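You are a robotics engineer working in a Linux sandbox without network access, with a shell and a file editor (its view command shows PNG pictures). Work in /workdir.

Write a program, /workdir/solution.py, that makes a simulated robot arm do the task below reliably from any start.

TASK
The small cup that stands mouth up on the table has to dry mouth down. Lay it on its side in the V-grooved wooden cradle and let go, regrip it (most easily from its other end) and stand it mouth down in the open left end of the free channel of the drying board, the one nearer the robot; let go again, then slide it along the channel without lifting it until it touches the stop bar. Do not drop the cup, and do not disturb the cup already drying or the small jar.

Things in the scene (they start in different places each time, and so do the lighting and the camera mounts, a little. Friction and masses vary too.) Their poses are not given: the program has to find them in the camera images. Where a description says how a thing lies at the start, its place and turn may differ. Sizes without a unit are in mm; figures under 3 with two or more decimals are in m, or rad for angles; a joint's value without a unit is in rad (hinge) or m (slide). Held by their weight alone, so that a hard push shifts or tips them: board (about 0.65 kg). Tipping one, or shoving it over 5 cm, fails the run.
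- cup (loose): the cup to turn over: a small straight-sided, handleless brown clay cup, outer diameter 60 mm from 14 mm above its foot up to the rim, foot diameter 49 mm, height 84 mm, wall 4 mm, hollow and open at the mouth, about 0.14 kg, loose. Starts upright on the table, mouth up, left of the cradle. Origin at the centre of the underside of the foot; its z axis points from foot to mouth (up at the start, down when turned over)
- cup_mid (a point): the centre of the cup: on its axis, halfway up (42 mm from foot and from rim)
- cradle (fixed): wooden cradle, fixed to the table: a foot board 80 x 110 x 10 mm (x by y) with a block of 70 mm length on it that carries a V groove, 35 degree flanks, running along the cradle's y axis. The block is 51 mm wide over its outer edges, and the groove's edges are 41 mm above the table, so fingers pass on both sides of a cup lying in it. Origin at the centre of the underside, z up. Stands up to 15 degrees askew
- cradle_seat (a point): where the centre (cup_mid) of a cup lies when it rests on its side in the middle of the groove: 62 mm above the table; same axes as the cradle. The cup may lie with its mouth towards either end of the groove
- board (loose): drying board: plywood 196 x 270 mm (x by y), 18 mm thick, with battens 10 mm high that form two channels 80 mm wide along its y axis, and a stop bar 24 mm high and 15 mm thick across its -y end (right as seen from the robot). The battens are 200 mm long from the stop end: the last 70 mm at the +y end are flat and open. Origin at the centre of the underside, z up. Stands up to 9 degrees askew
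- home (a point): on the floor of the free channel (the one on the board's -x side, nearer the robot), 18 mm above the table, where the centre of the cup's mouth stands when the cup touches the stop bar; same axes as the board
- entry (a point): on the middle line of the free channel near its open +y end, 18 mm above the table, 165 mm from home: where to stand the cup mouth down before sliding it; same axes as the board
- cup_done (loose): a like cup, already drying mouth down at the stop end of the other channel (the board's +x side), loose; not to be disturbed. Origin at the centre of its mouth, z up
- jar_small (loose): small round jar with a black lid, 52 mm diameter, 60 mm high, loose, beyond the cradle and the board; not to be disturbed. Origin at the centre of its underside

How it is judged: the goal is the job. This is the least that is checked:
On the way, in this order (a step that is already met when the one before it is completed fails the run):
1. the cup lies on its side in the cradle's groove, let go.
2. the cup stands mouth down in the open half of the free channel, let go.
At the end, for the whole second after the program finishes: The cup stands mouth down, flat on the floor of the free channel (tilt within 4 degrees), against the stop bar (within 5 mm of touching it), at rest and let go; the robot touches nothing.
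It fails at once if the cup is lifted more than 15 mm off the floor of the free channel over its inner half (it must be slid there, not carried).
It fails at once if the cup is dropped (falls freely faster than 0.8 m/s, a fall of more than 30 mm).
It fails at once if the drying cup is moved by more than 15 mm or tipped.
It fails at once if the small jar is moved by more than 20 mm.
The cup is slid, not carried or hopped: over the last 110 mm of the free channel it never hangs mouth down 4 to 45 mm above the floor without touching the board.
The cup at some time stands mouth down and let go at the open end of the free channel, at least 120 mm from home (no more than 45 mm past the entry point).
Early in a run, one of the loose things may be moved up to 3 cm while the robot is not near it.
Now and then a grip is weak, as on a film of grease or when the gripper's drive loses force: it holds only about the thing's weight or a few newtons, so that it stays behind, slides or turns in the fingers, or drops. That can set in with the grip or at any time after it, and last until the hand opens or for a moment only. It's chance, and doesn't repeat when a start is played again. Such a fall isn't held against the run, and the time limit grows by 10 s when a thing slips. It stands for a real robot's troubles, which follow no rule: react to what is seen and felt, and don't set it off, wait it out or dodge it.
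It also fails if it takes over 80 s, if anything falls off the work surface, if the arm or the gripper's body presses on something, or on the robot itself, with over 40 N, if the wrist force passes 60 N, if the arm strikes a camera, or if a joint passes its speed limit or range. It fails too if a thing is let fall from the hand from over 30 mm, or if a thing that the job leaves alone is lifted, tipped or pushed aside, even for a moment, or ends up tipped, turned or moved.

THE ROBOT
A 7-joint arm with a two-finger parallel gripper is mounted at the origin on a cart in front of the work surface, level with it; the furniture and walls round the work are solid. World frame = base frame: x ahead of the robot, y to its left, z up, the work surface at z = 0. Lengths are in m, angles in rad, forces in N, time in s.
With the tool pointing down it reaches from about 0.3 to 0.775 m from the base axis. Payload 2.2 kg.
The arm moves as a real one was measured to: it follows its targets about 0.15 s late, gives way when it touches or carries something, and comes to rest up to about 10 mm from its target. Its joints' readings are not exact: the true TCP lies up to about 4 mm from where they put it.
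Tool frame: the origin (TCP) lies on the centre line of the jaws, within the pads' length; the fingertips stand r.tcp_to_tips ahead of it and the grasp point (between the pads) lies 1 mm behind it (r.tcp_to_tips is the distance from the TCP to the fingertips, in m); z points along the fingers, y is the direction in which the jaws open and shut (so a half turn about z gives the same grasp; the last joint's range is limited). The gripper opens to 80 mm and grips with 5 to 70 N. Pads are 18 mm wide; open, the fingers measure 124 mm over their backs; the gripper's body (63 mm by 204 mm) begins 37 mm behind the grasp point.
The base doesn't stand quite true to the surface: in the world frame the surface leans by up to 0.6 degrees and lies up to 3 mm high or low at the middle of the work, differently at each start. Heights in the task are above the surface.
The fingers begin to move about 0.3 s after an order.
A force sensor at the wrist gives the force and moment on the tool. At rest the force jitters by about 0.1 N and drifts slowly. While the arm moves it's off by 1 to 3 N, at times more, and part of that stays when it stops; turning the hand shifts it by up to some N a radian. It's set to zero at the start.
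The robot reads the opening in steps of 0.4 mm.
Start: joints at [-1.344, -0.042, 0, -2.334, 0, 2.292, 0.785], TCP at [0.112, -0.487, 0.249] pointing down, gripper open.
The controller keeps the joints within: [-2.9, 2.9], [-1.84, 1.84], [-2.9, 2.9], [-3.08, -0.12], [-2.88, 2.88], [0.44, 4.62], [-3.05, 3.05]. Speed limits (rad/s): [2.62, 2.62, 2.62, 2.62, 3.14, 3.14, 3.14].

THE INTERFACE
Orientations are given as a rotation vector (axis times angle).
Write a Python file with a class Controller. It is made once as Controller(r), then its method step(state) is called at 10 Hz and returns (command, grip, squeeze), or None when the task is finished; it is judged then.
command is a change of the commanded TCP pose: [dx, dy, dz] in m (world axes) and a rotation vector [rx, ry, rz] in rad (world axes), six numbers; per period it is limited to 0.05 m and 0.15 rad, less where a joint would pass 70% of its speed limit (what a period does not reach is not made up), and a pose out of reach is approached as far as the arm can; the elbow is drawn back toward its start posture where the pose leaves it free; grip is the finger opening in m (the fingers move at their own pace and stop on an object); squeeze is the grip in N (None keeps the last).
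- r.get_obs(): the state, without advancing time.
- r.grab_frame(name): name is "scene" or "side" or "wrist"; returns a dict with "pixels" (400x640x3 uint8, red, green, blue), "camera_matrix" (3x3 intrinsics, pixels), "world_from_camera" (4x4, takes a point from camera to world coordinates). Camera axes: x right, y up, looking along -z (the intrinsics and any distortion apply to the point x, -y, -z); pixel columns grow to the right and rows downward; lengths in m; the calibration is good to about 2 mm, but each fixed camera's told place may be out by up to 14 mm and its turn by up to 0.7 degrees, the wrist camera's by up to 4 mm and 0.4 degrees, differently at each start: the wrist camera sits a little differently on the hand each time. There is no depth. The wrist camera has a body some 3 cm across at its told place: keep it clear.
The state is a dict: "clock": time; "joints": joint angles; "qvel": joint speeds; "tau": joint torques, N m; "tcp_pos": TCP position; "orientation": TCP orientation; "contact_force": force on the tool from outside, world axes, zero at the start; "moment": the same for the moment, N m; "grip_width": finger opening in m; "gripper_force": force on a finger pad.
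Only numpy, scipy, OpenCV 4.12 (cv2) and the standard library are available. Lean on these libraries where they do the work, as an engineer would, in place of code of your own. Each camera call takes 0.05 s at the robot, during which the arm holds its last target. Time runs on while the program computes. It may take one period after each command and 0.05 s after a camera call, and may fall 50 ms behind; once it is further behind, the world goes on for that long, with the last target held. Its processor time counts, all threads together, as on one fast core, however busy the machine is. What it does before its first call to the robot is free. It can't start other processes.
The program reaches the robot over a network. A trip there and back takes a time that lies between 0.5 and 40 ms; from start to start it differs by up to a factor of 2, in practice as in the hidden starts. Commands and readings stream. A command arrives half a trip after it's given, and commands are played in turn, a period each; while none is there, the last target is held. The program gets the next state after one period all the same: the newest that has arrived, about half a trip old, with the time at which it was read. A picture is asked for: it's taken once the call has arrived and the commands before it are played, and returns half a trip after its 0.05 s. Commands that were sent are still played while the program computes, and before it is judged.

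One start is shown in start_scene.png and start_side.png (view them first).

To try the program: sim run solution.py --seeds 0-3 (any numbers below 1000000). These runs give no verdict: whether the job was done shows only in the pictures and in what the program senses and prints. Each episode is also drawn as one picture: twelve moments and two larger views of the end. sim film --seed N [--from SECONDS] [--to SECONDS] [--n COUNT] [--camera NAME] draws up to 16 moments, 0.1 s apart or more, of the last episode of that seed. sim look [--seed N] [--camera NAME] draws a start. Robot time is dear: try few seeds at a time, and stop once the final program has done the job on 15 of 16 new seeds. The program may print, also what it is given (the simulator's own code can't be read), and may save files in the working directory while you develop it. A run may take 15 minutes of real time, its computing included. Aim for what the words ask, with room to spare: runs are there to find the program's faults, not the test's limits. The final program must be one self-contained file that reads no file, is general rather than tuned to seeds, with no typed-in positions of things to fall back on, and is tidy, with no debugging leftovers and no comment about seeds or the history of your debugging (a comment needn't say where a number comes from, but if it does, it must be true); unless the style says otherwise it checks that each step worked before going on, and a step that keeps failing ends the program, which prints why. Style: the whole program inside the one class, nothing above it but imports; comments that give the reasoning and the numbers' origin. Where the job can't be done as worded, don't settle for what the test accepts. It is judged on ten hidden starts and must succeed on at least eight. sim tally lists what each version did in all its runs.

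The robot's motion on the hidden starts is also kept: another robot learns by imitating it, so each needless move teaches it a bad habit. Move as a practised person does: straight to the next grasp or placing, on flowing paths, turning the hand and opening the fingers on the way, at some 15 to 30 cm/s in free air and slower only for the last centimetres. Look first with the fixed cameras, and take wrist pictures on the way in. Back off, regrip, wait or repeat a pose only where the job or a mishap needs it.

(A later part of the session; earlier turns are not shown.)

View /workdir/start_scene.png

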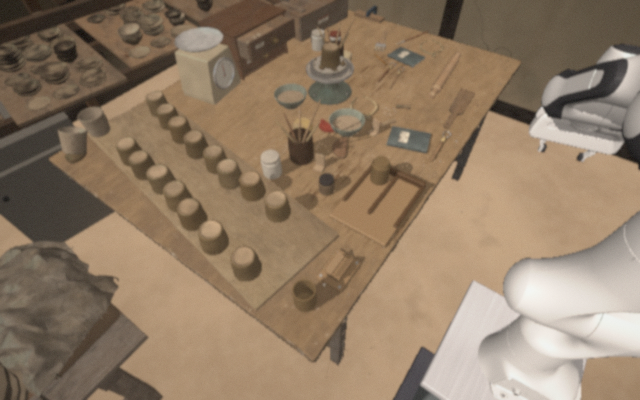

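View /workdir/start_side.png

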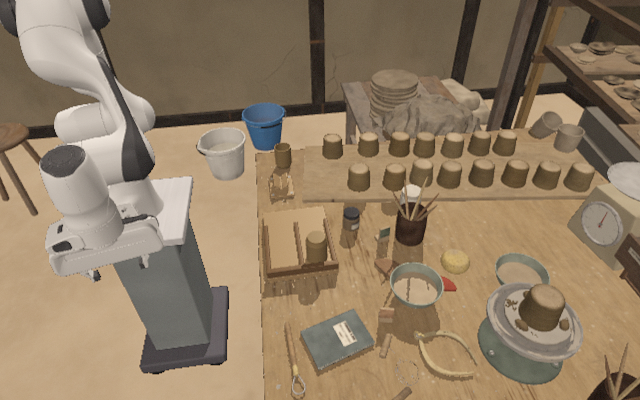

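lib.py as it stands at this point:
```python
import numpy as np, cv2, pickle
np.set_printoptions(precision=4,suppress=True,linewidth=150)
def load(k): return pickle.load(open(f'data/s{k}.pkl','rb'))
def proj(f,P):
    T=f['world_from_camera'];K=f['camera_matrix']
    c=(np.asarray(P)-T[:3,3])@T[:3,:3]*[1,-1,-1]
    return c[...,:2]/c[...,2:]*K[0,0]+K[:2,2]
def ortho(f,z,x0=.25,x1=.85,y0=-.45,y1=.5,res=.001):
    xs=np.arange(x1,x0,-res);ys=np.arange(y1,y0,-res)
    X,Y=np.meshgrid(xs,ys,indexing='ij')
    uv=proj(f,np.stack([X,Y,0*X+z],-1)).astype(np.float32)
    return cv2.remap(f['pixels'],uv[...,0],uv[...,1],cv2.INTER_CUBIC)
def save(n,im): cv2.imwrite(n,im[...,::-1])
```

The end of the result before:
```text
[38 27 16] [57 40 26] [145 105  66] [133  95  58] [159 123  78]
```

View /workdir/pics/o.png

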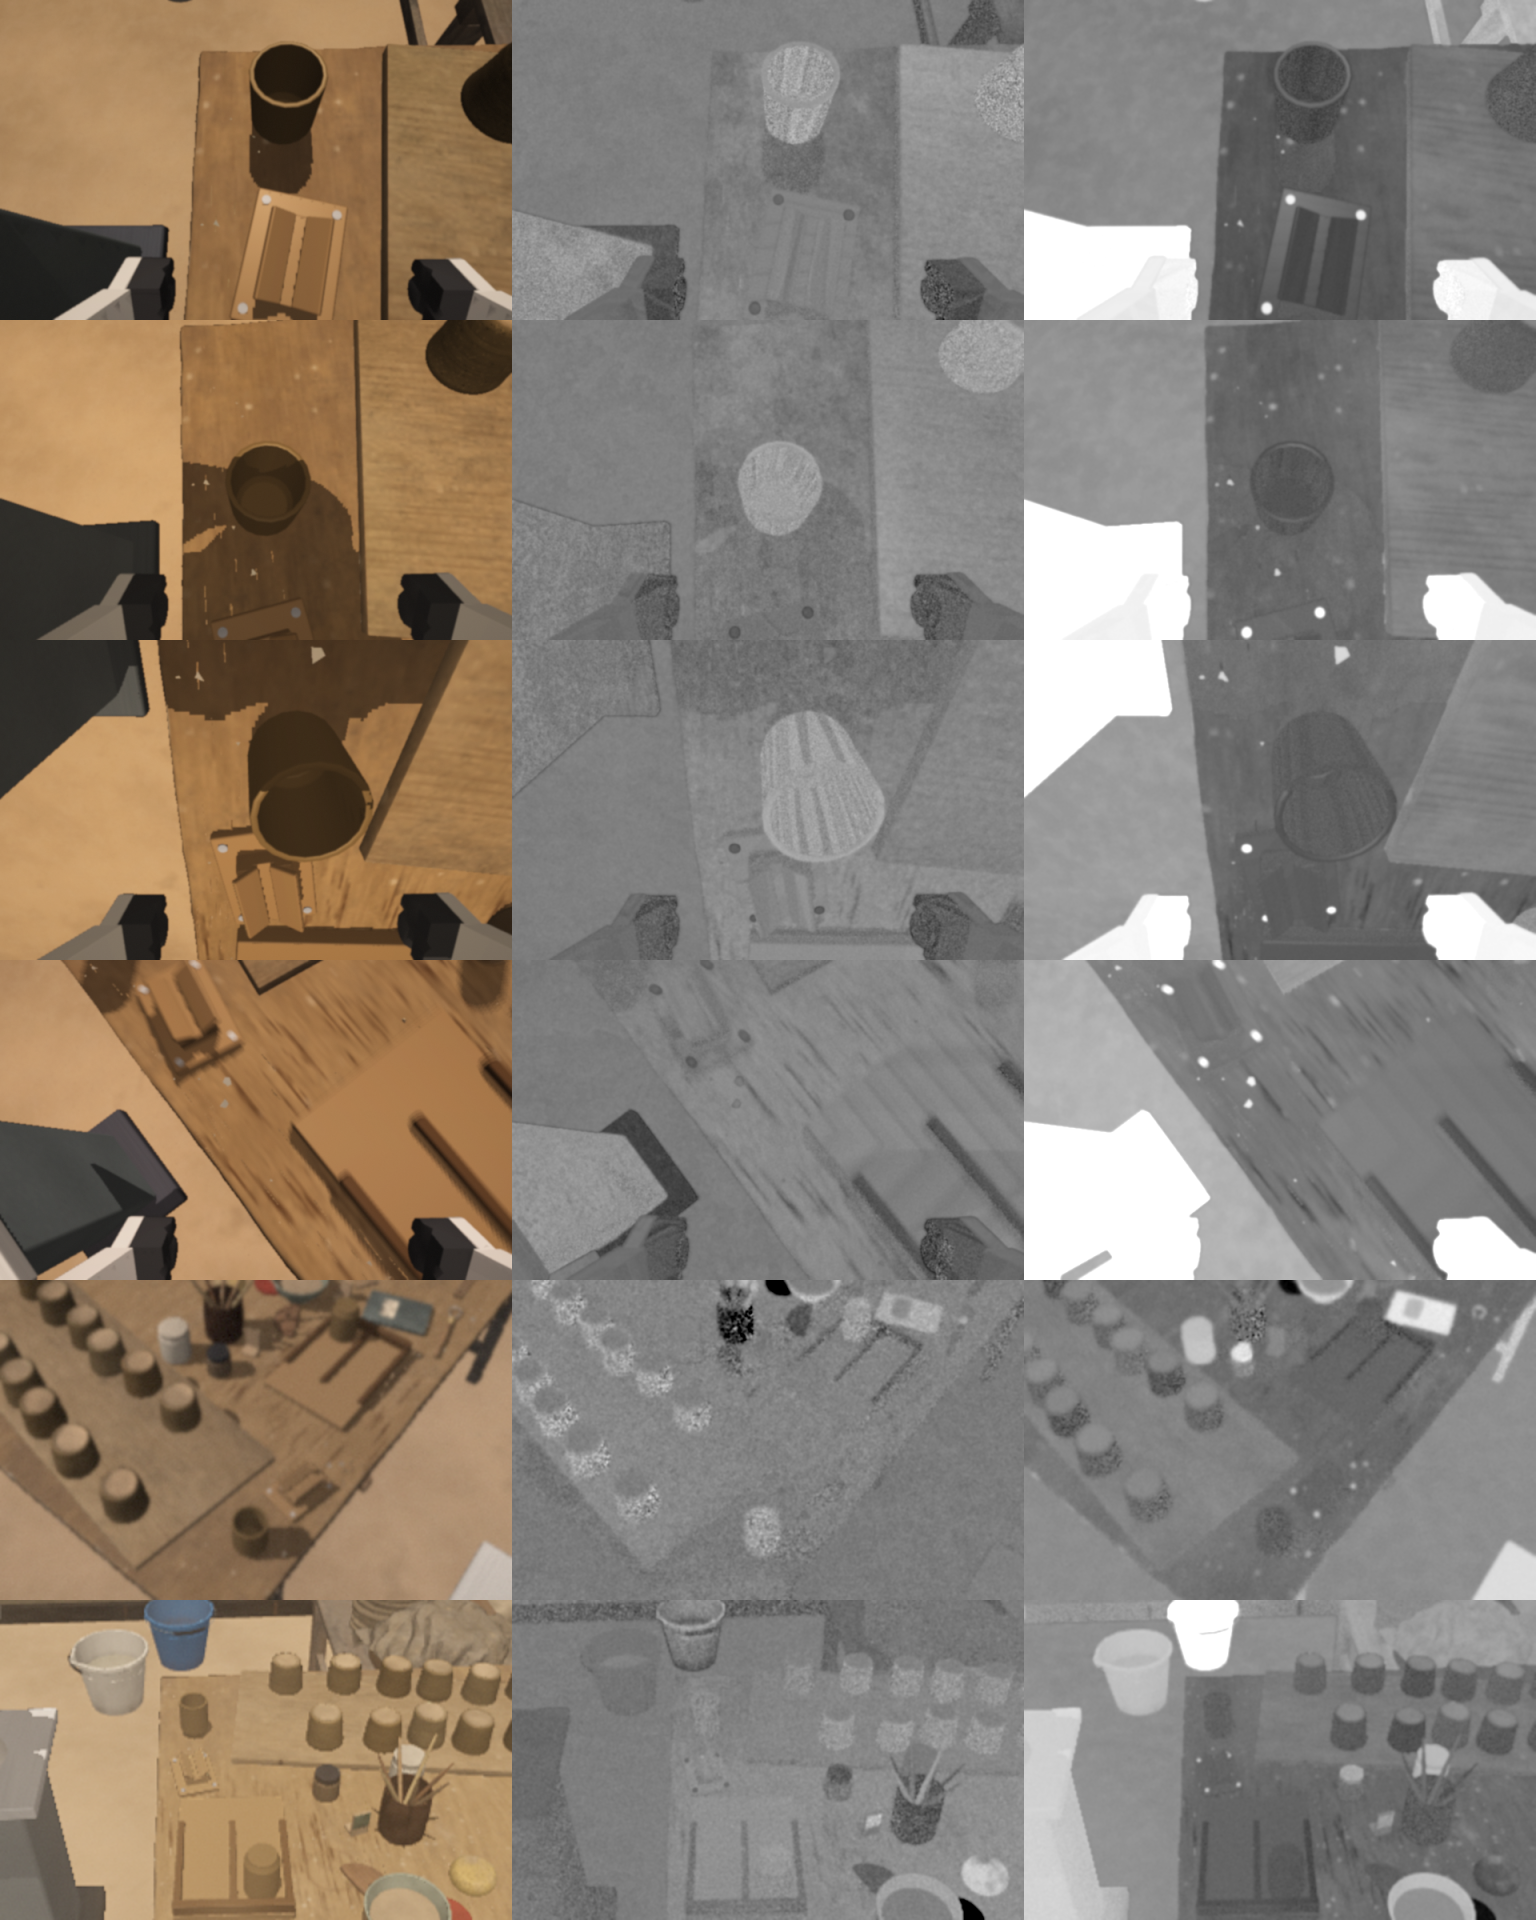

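```bash
cd /workdir; ls . data; cat > scr.py <<'E'
from lib import *
from scipy import ndimage as ndi
from scipy.optimize import least_squares
from scipy.spatial.transform import Rotation as Ro
def blobs(f):
    l=np.log(cv2.GaussianBlur(f['pixels'].astype('f4'),(0,0),1)+1);b=l[...,2]-l[...,0]
    t=cv2.morphologyEx(b,cv2.MORPH_TOPHAT,np.ones((31,31)))
    n,lab,st,c=cv2.connectedComponentsWithStats((t>.35).astype('u1'))
    return [(c[i],st[i,4]) for i in range(1,n) if 30<st[i,4]<500 and st[i,1]>0 and st[i,1]+st[i,3]<399]
def hit(f,uv,z):
    T=f['world_from_camera'];K=f['camera_matrix'];d=T[:3,:3]@(np.r_[(uv-K[:2,2])/K[0,0],1]*[1,-1,-1]);return T[:3,3]+d*(z-T[2,3])/d[2]
for k in range(3):
    L,F=pickle.load(open(f'data/f{k}.pkl','rb'))
    O=[(i,c,a,hit(f,c,.011)) for i,(f,o) in enumerate(F) for c,a in blobs(f)]
    O=[o for o in O if .38<o[3][0]<.54 and -.13<o[3][1]<.1]
    C=[]
    for o in O:
        for c in C:
            if np.linalg.norm(c[0][3]-o[3])<.014:c.append(o);break
        else:C.append([o])
    C=sorted(C,key=lambda c:-sum(o[2] for o in c))[:4]
    print('run',k)
    for c in C: print([(o[0],*(o[3][:2]*1e3).round(1).tolist()) for o in c])
    def res(x):
        r=[]
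        for j,c in enumerate(C):
            for i,uv,a,_ in c:
                f=dict(F[i][0]);E=np.eye(4);E[:3,3]=x[12:15];E[:3,:3]=Ro.from_rotvec(x[15:18]).as_matrix()
                o=F[i][1];T2=np.eye(4);T2[:3,:3]=Ro.from_rotvec(o['orientation']).as_matrix();T2[:3,3]=o['tcp_pos'];T2=T2@M
                T=f['world_from_camera'];f['world_from_camera']=(T+(T2-T)*x[18])@E
                r+=list(proj(f,x[3*j:3*j+3])-uv)
        return np.r_[r,x[12:15]/.003,x[15:18]/.005,x[18]]
    o=F[-1][1];T2=np.eye(4);T2[:3,:3]=Ro.from_rotvec(o['orientation']).as_matrix();T2[:3,3]=o['tcp_pos'];M=np.linalg.inv(T2)@F[-1][0]['world_from_camera']
    s=least_squares(res,np.r_[np.ravel([c[0][3] for c in C]),np.zeros(7)],loss='soft_l1',x_scale=.01)
    P=s.x[:12].reshape(4,3);print(P,s.x[12:],s.fun.std(),np.sort([np.linalg.norm(P[i]-P[j]) for i in range(4) for j in range(i)]))
print(M)
im=np.mean([load(k)['wrist']['pixels'] for k in [3]],0)
save('pics/o.png',np.vstack([cv2.resize(np.clip(load(k)['wrist']['pixels'][300:,120:620]*1.5,0,255).astype('u1'),None,fx=3.5,fy=3.5,interpolation=cv2.INTER_CUBIC) for k in (3,4)]))
E
python3 scr.py
```

View /workdir/pics/o.png

View /workdir/pics/w2.png

```text
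.:
cap.py
data
fly.py
kin.py
lib.py
pics
start_scene.png
start_side.png

data:
f0.pkl
f1.pkl
f2.pkl
s0.pkl
s1.pkl
s10.pkl
s11.pkl
s2.pkl
s3.pkl
s4.pkl
s5.pkl
s6.pkl
s7.pkl
s8.pkl
s9.pkl
run 0
[(6, 512.7, 79.0), (7, 513.4, 79.0), (8, 513.3, 78.9), (9, 513.4, 78.7), (10, 513.4, 78.5), (11, 514.1, 76.7), (12, 514.2, 77.0)]
[(3, 426.9, 5.2), (4, 428.9, 4.9), (5, 430.5, 5.1), (6, 431.6, 5.2), (7, 432.0, 5.6), (8, 432.2, 5.8), (11, 431.8, 2.7), (12, 431.8, 2.8)]
[(5, 451.0, 92.7), (6, 452.2, 93.1), (7, 452.7, 93.2), (8, 453.0, 93.1), (9, 453.0, 93.0), (10, 453.1, 92.9)]
[(4, 489.0, -8.9), (5, 490.6, -8.8), (6, 491.7, -8.8), (7, 492.0, -8.6)]
[[ 0.5115  0.0808  0.0135]
 [ 0.4302  0.0077  0.0129]
 [ 0.4511  0.0952  0.0135]
 [ 0.4902 -0.0068  0.0135]] [-0.0013  0.0029  0.0015  0.0013  0.002  -0.0025 -0.0699] 0.21294511596577592 [0.0617 0.0621 0.09   0.0901 0.1092 0.1093]
run 1
[(3, 411.2, -52.4), (4, 412.1, -54.2), (5, 413.2, -55.4), (6, 414.2, -56.0), (7, 415.0, -56.3), (11, 414.1, -61.6), (12, 414.0, -61.6)]
[(8, 474.6, 87.1), (9, 474.8, 88.0), (10, 474.9, 88.2), (11, 473.6, 87.2)]
[(4, 474.5, -42.1), (5, 474.4, -44.1), (6, 475.4, -44.6), (7, 476.1, -44.9)]
[(10, 405.9, 75.1), (11, 404.2, 74.3), (12, 404.1, 74.2)]
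[[ 0.4155 -0.0545  0.0159]
 [ 0.4762  0.0895  0.0084]
 [ 0.4765 -0.0437  0.0165]
 [ 0.4056  0.0769  0.0085]] [ 0.001   0.0023  0.0021 -0.0004 -0.0011 -0.0075 -0.0031] 0.36876221405378257 [0.0619 0.0717 0.1319 0.1335 0.1401 0.1564]
run 2
[(3, 431.6, 6.3), (4, 434.6, 7.1), (5, 437.1, 8.5), (6, 438.6, 9.8), (7, 439.2, 10.9), (8, 439.4, 11.6), (11, 438.5, 9.0), (12, 438.5, 9.4)]
[(2, 412.9, -81.0), (3, 415.5, -80.3), (4, 418.5, -79.5), (5, 420.7, -78.4), (6, 422.0, -77.0), (11, 421.7, -79.1), (12, 421.8, -78.4)]
[(5, 497.2, -2.1), (6, 498.6, -1.4), (7, 499.1, -0.4), (11, 499.1, -3.0), (12, 499.1, -2.6)]
[(2, 472.9, -91.4), (3, 475.8, -90.8), (4, 478.6, -90.4), (5, 480.8, -89.6), (6, 481.9, -88.5)]
[[ 0.4359  0.0115  0.0084]
 [ 0.4184 -0.0767  0.0091]
 [ 0.4969 -0.0005  0.0091]
 [ 0.479  -0.0889  0.0098]] [-0.002   0.0025  0.0022  0.0017  0.0039 -0.0038 -0.2202] 0.2567188556035532 [0.0619 0.0621 0.09   0.0902 0.1093 0.1094]
[[ 0.0005  0.9456  0.3253  0.0689]
 [ 1.     -0.0003 -0.0005 -0.0147]
 [-0.0003  0.3253 -0.9456 -0.0847]
 [ 0.      0.      0.      1.    ]]
```

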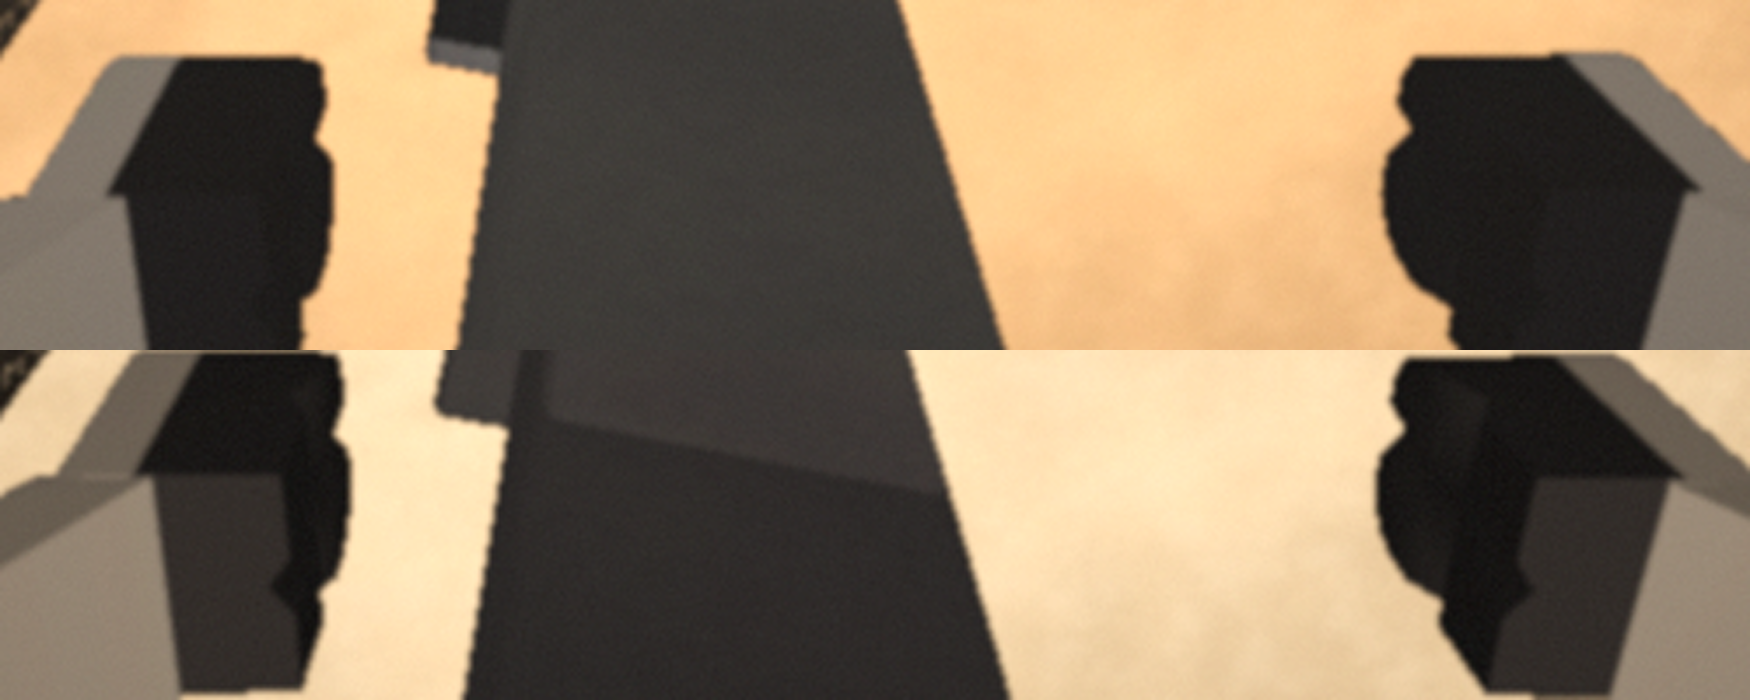

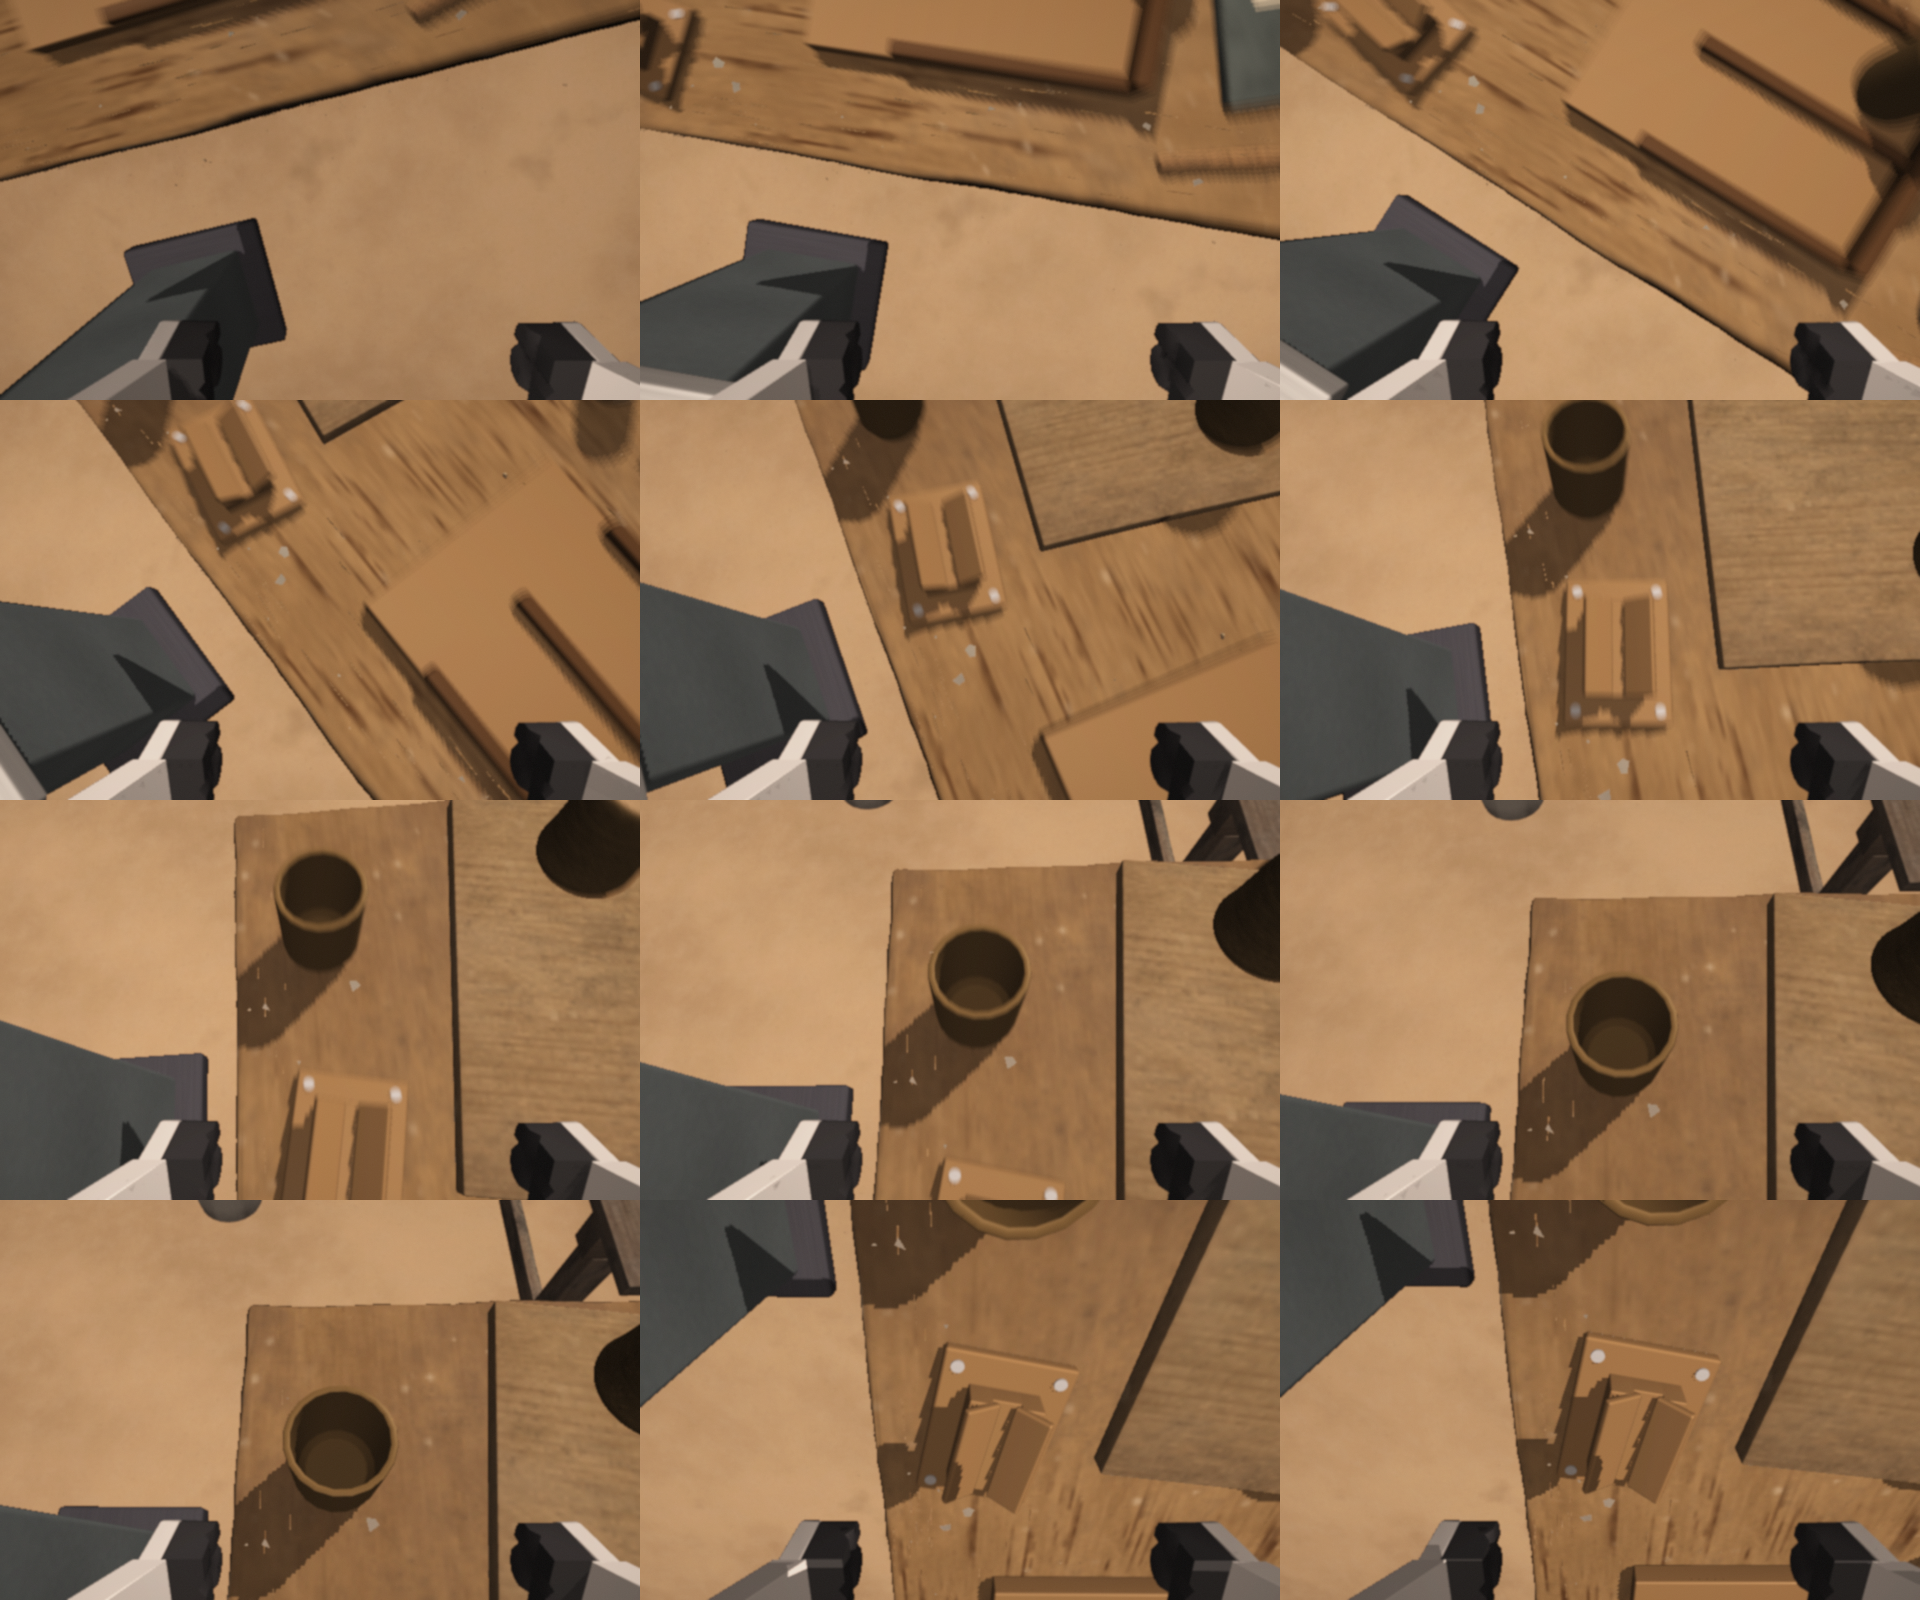

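```bash
cd /workdir; cat > solution.py <<'E'
from types import SimpleNamespace

import cv2
import numpy as np
from scipy import ndimage
from scipy.interpolate import BSpline
from scipy.spatial.transform import Rotation


class Controller:
    """Turns the cup over in two quarter turns, by way of the cradle, and slides it home.

    A pose of the hand or the cup is (x, y, z, yaw, lean): a turn about the vertical, then a
    lean of the thing's upper end towards its own +y. The jaws close along the lean axis, so
    a held cup leans exactly as the hand does: 0 is mouth up, 90 degrees lying, 180 mouth down.

    One Kalman filter holds the poses of the things, the plane of the table and the errors of
    the three cameras. The job is a generator that yields one command per period.
    Units are m, rad, N and s.
    """

    # ---- Sizes, from the task's description unless noted ----
    CUP_RADIUS, CUP_HALF = 0.030, 0.042
    CUP_RINGS = ((0.0245, -0.042), (0.030, -0.028), (0.030, 0.042))  # (radius, z from cup_mid)
    SEAT_Z, GROOVE_EDGE_Z = 0.062, 0.041
    FLOOR_Z, BATTEN_Z, BAR_Z = 0.018, 0.028, 0.042
    CHANNEL_X = -0.046                  # 196 mm = two 80 mm channels and three 12 mm battens
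    BAR_Y, BATTEN_END_Y = -0.120, 0.065
    HOME_Y = BAR_Y + CUP_RADIUS
    ENTRY_Y = HOME_Y + 0.165
    # The heads of the four screws in the cradle's foot, triangulated from wrist pictures.
    SCREWS = np.array([[x, y, 0.011] for x in (-0.031, 0.031) for y in (-0.045, 0.045)])
    # Tool-frame points on the outline of the open pads (two tips, two inner faces), fitted to
    # wrist pictures, and the directions in the picture that lead off the pad there.
    PAD_POINTS = np.array([[0.006, -0.047, 0.008], [0.006, 0.047, 0.008],
                           [0.0, -0.040, 0.0], [0.0, 0.040, 0.0]])
    PAD_NORMALS = np.array([[0.0, -1.0], [0.0, -1.0], [1.0, 0.0], [-1.0, 0.0]])

    #@MOTION_CONSTANTS

    def __init__(self, r):
        self.r = r
        # Prior spreads: about 0.6 of the stated bounds. "jitter" (camera shift) and "bleed"
        # (outline growth, pixels) are new in each picture; "blur" is how far a picture taken
        # on the move trails its pose, as a share of the hand's travel during the call.
        spreads = {"wrist": [0.0023] * 3 + [0.004] * 3, "scene": [0.008] * 3 + [0.007] * 3,
                   "side": [0.008] * 3 + [0.007] * 3, "table": [0.003, 0.006, 0.006],
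                   "blur": [0.15], "jitter": [1] * 3, "bleed": [1],
                   "cradle": [1] * 5, "board": [1] * 5, "cup": [1] * 5}
        ends = np.cumsum([len(s) for s in spreads.values()])
        self.index = {k: np.arange(e - len(s), e) for (k, s), e in zip(spreads.items(), ends)}
        self.mean = np.zeros(ends[-1])
        self.cov = np.diag(np.concatenate(list(spreads.values())) ** 2)
        self.mount = None               # the wrist camera's told pose in the tool frame
        self.hold = None                # the held cup: tool-frame x and z, lean less the hand's
        #@MOTION_INIT

    #@MOTION

    # ------------------------------------------------------------------ geometry

    @staticmethod
    def turn(pose):
        """The rotation matrix of a pose."""
        cy, sy, cl, sl = np.cos(pose[3]), np.sin(pose[3]), np.cos(pose[4]), np.sin(pose[4])
        return np.array([[cy, -sy * cl, -sy * sl], [sy, cy * cl, cy * sl], [0, -sl, cl]])

    @staticmethod
    def transform(position, rotvec):
        matrix = np.eye(4)
        matrix[:3, :3] = cv2.Rodrigues(np.array(rotvec, float))[0]
        matrix[:3, 3] = position
        return matrix

    def get(self, name):
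        """The filter's estimate. The things' heights count from the table's surface."""
        return self.mean[self.index[name]]

    def on(self, name, x, y, z, lean=0.0):
        """The pose at a point of the board or the cradle, turned as that thing is."""
        base = self.get(name)
        return np.r_[base[:3] + self.turn(base) @ [x, y, z], base[3], lean]

    def local(self, name, points):
        base = self.get(name)
        return (points - base[:3]) @ self.turn(base)

    def world(self, points):
        """Adds the table's height and slope to points or poses given above its surface."""
        height, slope_x, slope_y = self.get("table")
        lifted = np.array(points, float)
        lifted[..., 2] += height + slope_x * (lifted[..., 0] - 0.5) + slope_y * lifted[..., 1]
        return lifted

    # ------------------------------------------------------------------ pictures

    def picture(self, name):
        """A picture as three log-colour maps, of which shadows change only the first much.

        "olive" is the green left over once the run from brown to grey is taken out: about
        0.04 higher on the clay and 0.04 lower on the battens than on the wood round them. The
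        side camera's colours are too flat for that alone, so there darkness counts more.
        """
        frame = self.r.grab_frame(name)
        state = self.r.get_obs()
        told = np.array(frame["world_from_camera"])
        travel, tool = np.zeros((4, 4)), self.transform(state["tcp_pos"], state["orientation"])
        if name == "wrist":
            if self.mount is None:
                self.mount = np.linalg.inv(tool) @ told
            travel, tool = tool @ self.mount - told, told @ np.linalg.inv(self.mount)
        smooth = cv2.GaussianBlur(frame["pixels"].astype(np.float32), (0, 0), 1.0)
        red, green, blue = cv2.split(cv2.log(smooth + 1))
        olive = green - red - 0.45 * (blue - red)
        dark = -(0.05 if name == "side" else 0.008) * green
        return SimpleNamespace(name=name, told=told, travel=travel, tool=tool,
                               matrix=np.array(frame["camera_matrix"]), gap=state["grip_width"],
                               light=green, grey=blue - red, cup=dark + olive, board=dark - olive)

    def camera(self, view):
        """The camera's pose with the errors found so far taken out."""
        error = self.get(view.name)
        pose = (view.told - self.get("blur") * view.travel) @ self.transform(error[:3], error[3:])
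        pose[:3, 3] += self.get("jitter")
        return pose

    def project(self, view, points):
        """Pixels of world points."""
        pose = self.camera(view)
        ray = (points - pose[:3, 3]) @ (pose[:3, :3] * [1, -1, -1])
        flat = ray[..., :2] / np.maximum(ray[..., 2:], 0.01)
        return flat * np.diag(view.matrix)[:2] + view.matrix[:2, 2]

    def scale(self, view, point):
        """Pixels per metre at a point."""
        return view.matrix[0, 0] / np.linalg.norm(point - view.told[:3, 3])

    @staticmethod
    def sample(image, pixels):
        return cv2.remap(image, pixels.astype(np.float32), None, cv2.INTER_LINEAR,
                         borderMode=cv2.BORDER_REPLICATE)

    def clear_area(self, view, cups=()):
        """A mask of the picture less its border, the fingers and cups at the given poses."""
        mask = np.zeros(view.light.shape, np.uint8)
        mask[5:-5, 5:-5] = 1
        bodies = [self.world(self.cup_points(pose, 1.12)) for pose in cups]
        if view.name == "wrist":
            for side in (-1, 1):
                finger = np.array([[x, side * (view.gap / 2 + y), z] for x in (-0.011, 0.011)
                                   for y, z in ((-0.003, 0.009), (0.018, 0.009),
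                                                (-0.003, -0.04), (0.035, -0.04))])
                bodies.append(finger @ view.tool[:3, :3].T + view.tool[:3, 3])
        for body in bodies:
            cv2.fillConvexPoly(mask, cv2.convexHull(self.project(view, body).astype(np.int32)), 0)
        return mask

    # ------------------------------------------------------------------ models of the things

    def cup_points(self, pose, size=1.0):
        angle = np.linspace(0, 2 * np.pi, 32, endpoint=False)
        circle = np.c_[np.cos(angle), np.sin(angle), np.ones(32)]
        points = np.vstack([circle * [radius, radius, z] for radius, z in self.CUP_RINGS])
        return size * points @ self.turn(pose).T + pose[:3]

    def cup_outline(self, view, pose):
        """Points spread evenly round the cup's silhouette, and its outward normals there."""
        points = self.cup_points(pose)
        pixels = self.project(view, self.world(points))
        loop = cv2.convexHull(pixels.astype(np.float32), returnPoints=False).ravel()
        loop = np.r_[loop, loop[0]]
        sides = np.diff(pixels[loop], axis=0)
        lengths = np.linalg.norm(sides, axis=1)
        run = np.r_[0, np.cumsum(lengths)]
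        stations = (np.arange(56) + 0.5) / 56 * run[-1]
        side = np.searchsorted(run, stations) - 1
        spread = np.column_stack([np.interp(stations, run, c) for c in points[loop].T])
        return spread, sides[side, ::-1] * [1, -1] / lengths[side, None]

    def board_outline(self, view, pose):
        """Points where the battens and the stop bar meet the plywood, and outward normals."""
        near, far = self.BAR_Y + 0.03, self.BATTEN_END_Y - 0.008
        faces = [((x, near), (x, far), (out, 0), self.BATTEN_Z, 10)
                 for x, out in ((-0.086, 1), (-0.006, -1), (0.006, 1), (0.086, -1))]
        faces += [((x - 0.003, self.BATTEN_END_Y), (x + 0.003, self.BATTEN_END_Y), (0, 1),
                   self.BATTEN_Z, 4) for x in (-0.092, 0, 0.092)]
        faces += [((-0.076, self.BAR_Y), (-0.016, self.BAR_Y), (0, 1), self.BAR_Z, 10)]
        turn = self.turn(pose)
        eye = (view.told[:3, 3] - pose[:3]) @ turn
        points, outward = [], []
        for start, end, out, top, count in faces:
            # A face turned to the camera ends at its foot, one turned away at its top edge.
            z = self.FLOOR_Z if (eye[:2] - start) @ out > 0 else top
            points.append(np.linspace([*start, z], [*end, z], count))
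            outward += [[*out, 0]] * count
        points, outward = np.vstack(points) @ turn.T + pose[:3], 0.001 * np.array(outward) @ turn.T
        here, ahead, beside = self.project(view, self.world(
            [points, points + np.cross(outward, [0, 0, 1]), points + outward]))
        normals = (ahead - here)[:, ::-1] * [1, -1]
        normals *= np.sign(np.sum(normals * (beside - here), axis=1, keepdims=True))
        return points, normals / (np.linalg.norm(normals, axis=1, keepdims=True) + 1e-9)

    def outline(self, name, view, pose):
        return (self.cup_outline if name == "cup" else self.board_outline)(view, pose)

    def screw_map(self, view, point):
        """How much greyer than their surroundings spots of a screw head's size are."""
        size = int(0.008 * self.scale(view, point)) * 2 + 5
        return cv2.morphologyEx(view.grey, cv2.MORPH_TOPHAT, np.ones((size, size), np.uint8))

    def mask_for(self, name, view):
        """The board is hidden in part by the drying cup, and by ours once that is near."""
        if name != "board":
            return self.clear_area(view)
        drying = self.on("board", -self.CHANNEL_X, self.HOME_Y, self.FLOOR_Z + self.CUP_HALF, np.pi)
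        ours = self.get("cup") if self.hold is None else self.held_cup(view.tool, self.hold)
        return self.clear_area(view, [drying, ours] if view.name == "wrist" else [])

    # ------------------------------------------------------------------ searching

    @staticmethod
    def grid(reach_x, reach_y, step):
        """Level shifts on a grid that includes zero."""
        xs, ys = (step * np.arange(-round(r / step), round(r / step) + 1)
                  for r in (reach_x, reach_y))
        return np.stack(np.meshgrid(xs, ys, [0.0]), axis=-1).reshape(-1, 3)

    def match(self, name, view, poses, shifts, step):
        """How well the picture shows a thing at each pose and shift: 1 fully, 0 not at all."""
        slack = 0.6 * step * self.scale(view, poses[0][:3])
        mask = self.mask_for(name, view)
        if name == "cradle":
            # In the fixed cameras a screw is 3 pixels wide and blur leaves little contrast.
            full = 0.4 if view.name == "wrist" else 0.25
            spots = np.minimum(self.screw_map(view, poses[0][:3]) / full, 1) * mask
            spots = cv2.dilate(spots, np.ones((2 * int(slack) + 1,) * 2, np.uint8))
            screws = [self.SCREWS @ self.turn(p).T + p[:3] + shifts[:, None] for p in poses]
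            return np.array([self.sample(spots, self.project(view, self.world(s))).mean(axis=1)
                             for s in screws])
        image = cv2.GaussianBlur(getattr(view, name), (0, 0), min(0.5 + 0.4 * slack, 2.5))
        scores = []
        for pose in poses:
            points, normals = self.outline(name, view, pose)
            pixels = self.project(view, self.world(points + shifts[:, None]))
            across = (1.5 + slack) * normals
            contrast = self.sample(image, pixels - across) - self.sample(image, pixels + across)
            seen = self.sample(mask, pixels)
            # A sliver of outline proves little, so at least a third of it is always counted.
            scores.append((np.clip(contrast / 0.03, -1, 1) * seen).sum(axis=1)
                          / np.maximum(seen.sum(axis=1), len(points) / 3))
        return np.array(scores)

    def search(self, name, views, poses, shifts, step):
        """The best mean match over the pictures, and the pose that gives it."""
        scores = np.mean([self.match(name, v, poses, shifts, step) for v in views], axis=0)
        pose, shift = np.unravel_index(scores.argmax(), scores.shape)
        return scores.max(), poses[pose] + np.r_[shifts[shift], 0, 0]

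    @staticmethod
    def turned(pose, degrees):
        return [pose + np.array([0, 0, 0, a, 0]) for a in np.radians(degrees)]

    # ------------------------------------------------------------------ filtering

    def reset(self, name, value, spread):
        """Forgets what was known of a quantity and starts it anew."""
        index = self.index[name]
        self.mean[index] = value
        self.cov[index, :] = self.cov[:, index] = 0
        self.cov[index, index] = np.square(spread)

    def edges(self, image, pixels, normals, reach):
        """The steepest fall of a map along each normal: where it is, and its slope per pixel."""
        along = np.arange(-reach - 2, reach + 2.1, 0.5)
        lines = pixels[:, None] + along[:, None] * normals[:, None]
        tangents = normals[:, None, ::-1] * [1, -1]
        profile = np.mean([self.sample(image, lines + t * tangents) for t in (-2, 0, 2)], axis=0)
        fall = -2 * ndimage.gaussian_filter1d(profile, 2.0, axis=1, order=1)[:, 4:-4]
        return pixels + along[4:-4][fall.argmax(axis=1), None] * normals, fall.max(axis=1)

    def update(self, view, points, found, normals, noise):
        """Kalman update from world points() that were seen at found, along the normals.

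        Repeated with Cauchy weights of 1.5 pixels, so that false edges drop out.
        """
        def misfit():
            return np.sum((found - self.project(view, points())) * normals, axis=1)

        error = misfit()
        slopes = np.zeros((len(error), len(self.mean)))
        for i in np.flatnonzero(np.diag(self.cov)):
            self.mean[i] += 1e-5
            slopes[:, i] = (error - misfit()) / 1e-5
            self.mean[i] -= 1e-5
        slopes[:, self.index["bleed"]] = 1
        variance = np.full(len(error), noise ** 2)
        shared = self.cov @ slopes.T
        for _ in range(6):
            gain = np.linalg.solve(slopes @ shared + np.diag(variance), shared.T).T
            variance = noise ** 2 * (1 + ((error - slopes @ gain @ error) / 1.5) ** 2)
        self.mean += gain @ error
        self.cov -= gain @ shared.T
        self.cov = (self.cov + self.cov.T) / 2

    def refine(self, name, view):
        """Fits a thing whose pose is known to a few mm to its screws or outline."""
        self.reset("jitter", 0, 0.0007)
        self.reset("bleed", 0, 0 if name == "cradle" else 1.0)
        pose, mask = self.get(name), self.mask_for(name, view)
        reach = int(2.5 + 0.004 * self.scale(view, pose[:3]))
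        if name == "cradle":
            model = self.SCREWS
            pixels = self.project(view, self.world(model @ self.turn(pose).T + pose[:3]))
            spots = self.screw_map(view, pose[:3]) > (0.3 if view.name == "wrist" else 0.12)
            centres = cv2.connectedComponentsWithStats(spots.astype(np.uint8))[3]
            distance = np.linalg.norm(pixels[:, None] - centres, axis=2)
            good = (distance.min(axis=1) < reach) & (self.sample(mask, pixels[None])[0] > 0)
            model, found = (np.repeat(a[good], 2, axis=0)
                            for a in (model, centres[distance.argmin(axis=1)]))
            normals, noise = np.tile(np.eye(2), (good.sum(), 1)), 0.6
        else:
            points, normals = self.outline(name, view, pose)
            pixels = self.project(view, self.world(points))
            found, fall = self.edges(getattr(view, name), pixels, normals, reach)
            good = (fall > 0.003) & self.sample(mask, np.array([pixels, found])).all(axis=0)
            model = (points[good] - pose[:3]) @ self.turn(pose)
            # Neighbouring edge points share their errors, hence the generous noise.
            found, normals, noise = found[good], normals[good], 2.0
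        if len(model) >= 4:
            self.update(view, lambda: self.world(model @ self.turn(self.get(name)).T
                                                 + self.get(name)[:3]), found, normals, noise)
        self.reset("jitter", 0, 0)

    def calibrate_wrist(self):
        """The black pads' place in the wrist picture tells how the camera sits on the hand."""
        view = self.picture("wrist")
        self.reset("jitter", 0, 0)
        self.reset("bleed", 0, 0.3)
        points = self.PAD_POINTS @ view.tool[:3, :3].T + view.tool[:3, 3]
        found, fall = self.edges(-np.exp(view.light), self.project(view, points),
                                 self.PAD_NORMALS, 20)  # 4 mm and 0.4 degrees make 18 pixels
        good = fall > 5
        if good.any():
            self.update(view, lambda: points[good], found[good], self.PAD_NORMALS[good], 1.0)

    #@LOOK
E
cat > t1.py <<'E'
from lib import *
from solution import Controller
import time
class R:
    tcp_to_tips=.008
    def __init__(s,d): s.d=d
    def grab_frame(s,n): return s.d[n]
    def get_obs(s): return s.d['obs']
if __name__=='__main__':
  M=[]
  for k in range(12):
    c=Controller(R(load(k)));v=c.picture('wrist')
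    pts=c.PAD_POINTS@v.tool[:3,:3].T+v.tool[:3,3];px=c.project(v,pts)
    f,fall=c.edges(-np.exp(v.light),px,c.PAD_NORMALS,22);M.append(((f-px)*c.PAD_NORMALS).sum(1))
    print(k,M[-1],fall.round(0),end=' ')
    for n in ('scene','side'):
        v=c.picture(n);t=time.time()
        sh=c.grid(.2,.45,.008);P=c.turned(np.array([.54,0,0,0,0]),[-8,-4,0,4,8])
        for name,P,sh,st in (('board',P,sh,.008),('cradle',c.turned(P[2],range(-15,16,5)),c.grid(.2,.45,.003),.003),('cup',[np.array([.46,.15,.042,0,0])],c.grid(.12,.15,.005),.005)):
            S=c.match(name,v,P,sh,st);i,j=np.unravel_index(S.argmax(),S.shape);far=np.linalg.norm(sh-sh[j],axis=1)>.04
            print('\n   ',n,name,(P[i][:3]+sh[j])[:2],round(P[i][3],2),'%.2f %.2f'%(S.max(),S[:,far].max()),'%.2fs'%(time.time()-t),end='');t=time.time()
    print()
  print(px,np.mean(M,0))
E
OMP_NUM_THREADS=1 python3 t1.py
```

```text
0 [-13.5 -12.   10.5   9. ] [23. 22. 17. 16.] 
    scene board [ 0.492 -0.248] -0.14 0.70 0.40 0.08s
Traceback (most recent call last):
  File "/workdir/t1.py", line 20, in <module>
    S=c.match(name,v,P,sh,st);i,j=np.unravel_index(S.argmax(),S.shape);far=np.linalg.norm(sh-sh[j],axis=1)>.04
  File "/workdir/solution.py", line 238, in match
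    return np.array([self.sample(spots, self.project(view, self.world(s))).mean(axis=1)
                     ~~~~~~~~~~~^^^^^^^^^^^^^^^^^^^^^^^^^^^^^^^^^^^^^^^^^^
  File "/workdir/solution.py", line 140, in sample
    return cv2.remap(image, pixels.astype(np.float32), None, cv2.INTER_LINEAR,
           ~~~~~~~~~^^^^^^^^^^^^^^^^^^^^^^^^^^^^^^^^^^^^^^^^^^^^^^^^^^^^^^^^^^
cv2.error: OpenCV(4.12.0) /io/opencv/modules/imgproc/src/imgwarp.cpp:1713: error: (-215:Assertion failed) dst.cols < SHRT_MAX && dst.rows < SHRT_MAX && src.cols < SHRT_MAX && src.rows < SHRT_MAX in function 'remap'
```

```bash
cd /workdir; sed -i 's/c.grid(.2,.45,.003),.003/c.grid(.2,.45,.004),.004/' t1.py; OMP_NUM_THREADS=1 python3 t1.py
```

```text
0 [-13.5 -12.   10.5   9. ] [23. 22. 17. 16.] 
    scene board [ 0.492 -0.248] -0.14 0.70 0.40 0.07s
    scene cradle [0.44  0.032] 0.09 0.67 0.48 0.03s
    scene cup [0.435 0.155] 0.0 0.70 0.15 0.01s
    side board [ 0.5   -0.232] -0.14 0.97 0.77 0.06s
    side cradle [0.44  0.044] 0.09 0.72 0.63 0.03s
    side cup [0.435 0.155] 0.0 0.98 0.58 0.01s
1 [-9.5 -9.  -3.5 22. ] [26. 21. 25.  3.] 
    scene board [ 0.532 -0.312] 0.0 0.69 0.43 0.07s
    scene cradle [ 0.452 -0.02 ] 0.0 0.64 0.43 0.03s
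    scene cup [0.475 0.125] 0.0 0.92 0.23 0.01s
    side board [ 0.524 -0.328] 0.0 0.87 0.80 0.07s
    side cradle [ 0.452 -0.036] 0.0 0.70 0.62 0.03s
    side cup [0.475 0.1  ] 0.0 1.00 0.51 0.01s
2 [-11.5 -13.5   9.5  15. ] [26. 25. 24. 19.] 
    scene board [ 0.508 -0.208] -0.07 0.53 0.39 0.07s
    scene cradle [0.46  0.064] -0.26 0.79 0.45 0.02s
    scene cup [0.445 0.18 ] 0.0 0.96 0.33 0.01s
    side board [ 0.532 -0.224] -0.07 0.71 0.53 0.07s
    side cradle [0.48  0.064] -0.26 0.62 0.53 0.02s
    side cup [0.465 0.175] 0.0 0.99 0.60 0.01s
3 [-5.5 -5.5  7.  12.5] [29. 27. 28. 25.] 
    scene board [ 0.564 -0.288] 0.0 0.64 0.37 0.07s
    scene cradle [0.468 0.004] -0.17 0.61 0.43 0.03s
    scene cup [0.48 0.22] 0.0 0.85 0.21 0.01s
    side board [ 0.572 -0.304] 0.0 0.96 0.67 0.07s
    side cradle [ 0.472 -0.02 ] -0.17 0.70 0.67 0.03s
    side cup [0.495 0.18 ] 0.0 0.99 0.65 0.01s
4 [10.5  8.5 11.  13.5] [31. 31. 31. 28.] 
    scene board [ 0.5   -0.272] -0.07 0.63 0.39 0.07s
    scene cradle [ 0.44  -0.036] -0.26 0.67 0.48 0.03s
    scene cup [0.475 0.125] 0.0 0.93 0.22 0.01s
    side board [ 0.484 -0.264] -0.07 0.90 0.69 0.07s
    side cradle [ 0.424 -0.02 ] -0.26 0.58 0.57 0.03s
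    side cup [0.46 0.13] 0.0 1.00 0.51 0.01s
5 [ 5.5  6.5 10.  20.5] [25. 25. 26. 24.] 
    scene board [ 0.548 -0.264] 0.0 0.56 0.38 0.07s
    scene cradle [0.456 0.   ] -0.17 0.61 0.44 0.03s
    scene cup [0.49  0.165] 0.0 0.82 0.22 0.01s
    side board [ 0.54  -0.264] 0.0 0.98 0.68 0.07s
    side cradle [0.452 0.004] -0.17 0.74 0.50 0.03s
    side cup [0.49 0.17] 0.0 0.99 0.55 0.01s
6 [-9.5 -9.5  9.5  5.5] [25. 23. 22. 21.] 
    scene board [ 0.548 -0.328] 0.07 0.55 0.35 0.07s
    scene cradle [ 0.484 -0.016] -0.09 0.68 0.45 0.03s
    scene cup [0.5  0.11] 0.0 0.80 0.22 0.01s
    side board [ 0.54  -0.304] 0.07 0.98 0.73 0.07s
    side cradle [0.484 0.   ] -0.09 0.83 0.58 0.02s
    side cup [0.5   0.115] 0.0 1.00 0.67 0.01s
7 [-5.5 -4.5  2.  19. ] [27. 25. 26. 24.] 
    scene board [ 0.532 -0.288] -0.07 0.45 0.29 0.07s
    scene cradle [0.44  0.016] 0.17 0.63 0.41 0.03s
    scene cup [0.465 0.21 ] 0.0 0.78 0.23 0.01s
    side board [ 0.54  -0.288] -0.07 0.96 0.61 0.07s
    side cradle [0.412 0.436] 0.09 0.71 0.58 0.03s
    side cup [0.47  0.205] 0.0 1.00 0.51 0.01s
8 [-7.5 -9.5  1.  20. ] [30. 28. 29. 26.] 
    scene board [ 0.508 -0.248] -0.07 0.51 0.41 0.07s
    scene cradle [0.484 0.02 ] -0.09 0.69 0.55 0.02s
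    scene cup [0.495 0.14 ] 0.0 0.79 0.36 0.01s
    side board [ 0.5   -0.248] -0.07 0.83 0.60 0.07s
    side cradle [0.468 0.008] -0.09 0.83 0.58 0.03s
    side cup [0.48  0.125] 0.0 0.95 0.47 0.01s
9 [-5.5 -6.  12.5  8.5] [24. 23. 23. 22.] 
    scene board [ 0.484 -0.288] -0.14 0.65 0.39 0.07s
    scene cradle [0.456 0.016] 0.26 0.75 0.50 0.03s
    scene cup [0.455 0.175] 0.0 0.88 0.28 0.01s
    side board [ 0.484 -0.288] -0.14 0.83 0.63 0.07s
    side cradle [0.436 0.448] 0.17 0.62 0.59 0.02s
    side cup [0.445 0.175] 0.0 0.99 0.48 0.01s
10 [-7.5 -5.5  1.   5.5] [24. 21. 24.  0.] 
    scene board [ 0.516 -0.304] -0.07 0.46 0.33 0.07s
    scene cradle [ 0.456 -0.084] 0.17 0.69 0.43 0.03s
    scene cup [0.46  0.055] 0.0 0.60 0.16 0.01s
    side board [ 0.516 -0.288] -0.07 0.84 0.55 0.07s
    side cradle [ 0.448 -0.064] 0.17 0.76 0.47 0.03s
    side cup [0.455 0.085] 0.0 0.80 0.50 0.01s
11 [-10.5 -12.5  12.   15.5] [28. 26. 26. 23.] 
    scene board [ 0.564 -0.336] 0.0 0.63 0.40 0.07s
    scene cradle [ 0.448 -0.036] -0.17 0.65 0.47 0.03s
    scene cup [0.45 0.1 ] 0.0 0.95 0.33 0.01s
    side board [ 0.572 -0.328] 0.0 0.96 0.70 0.07s
    side cradle [ 0.456 -0.028] -0.17 0.68 0.45 0.02s
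    side cup [0.46 0.11] 0.0 0.89 0.46 0.01s
[[186.7145 310.2294]
 [542.4992 310.3123]
 [207.9626 349.3636]
 [527.3307 349.4236]] [-5.8333 -6.0417  6.875  13.875 ]
```

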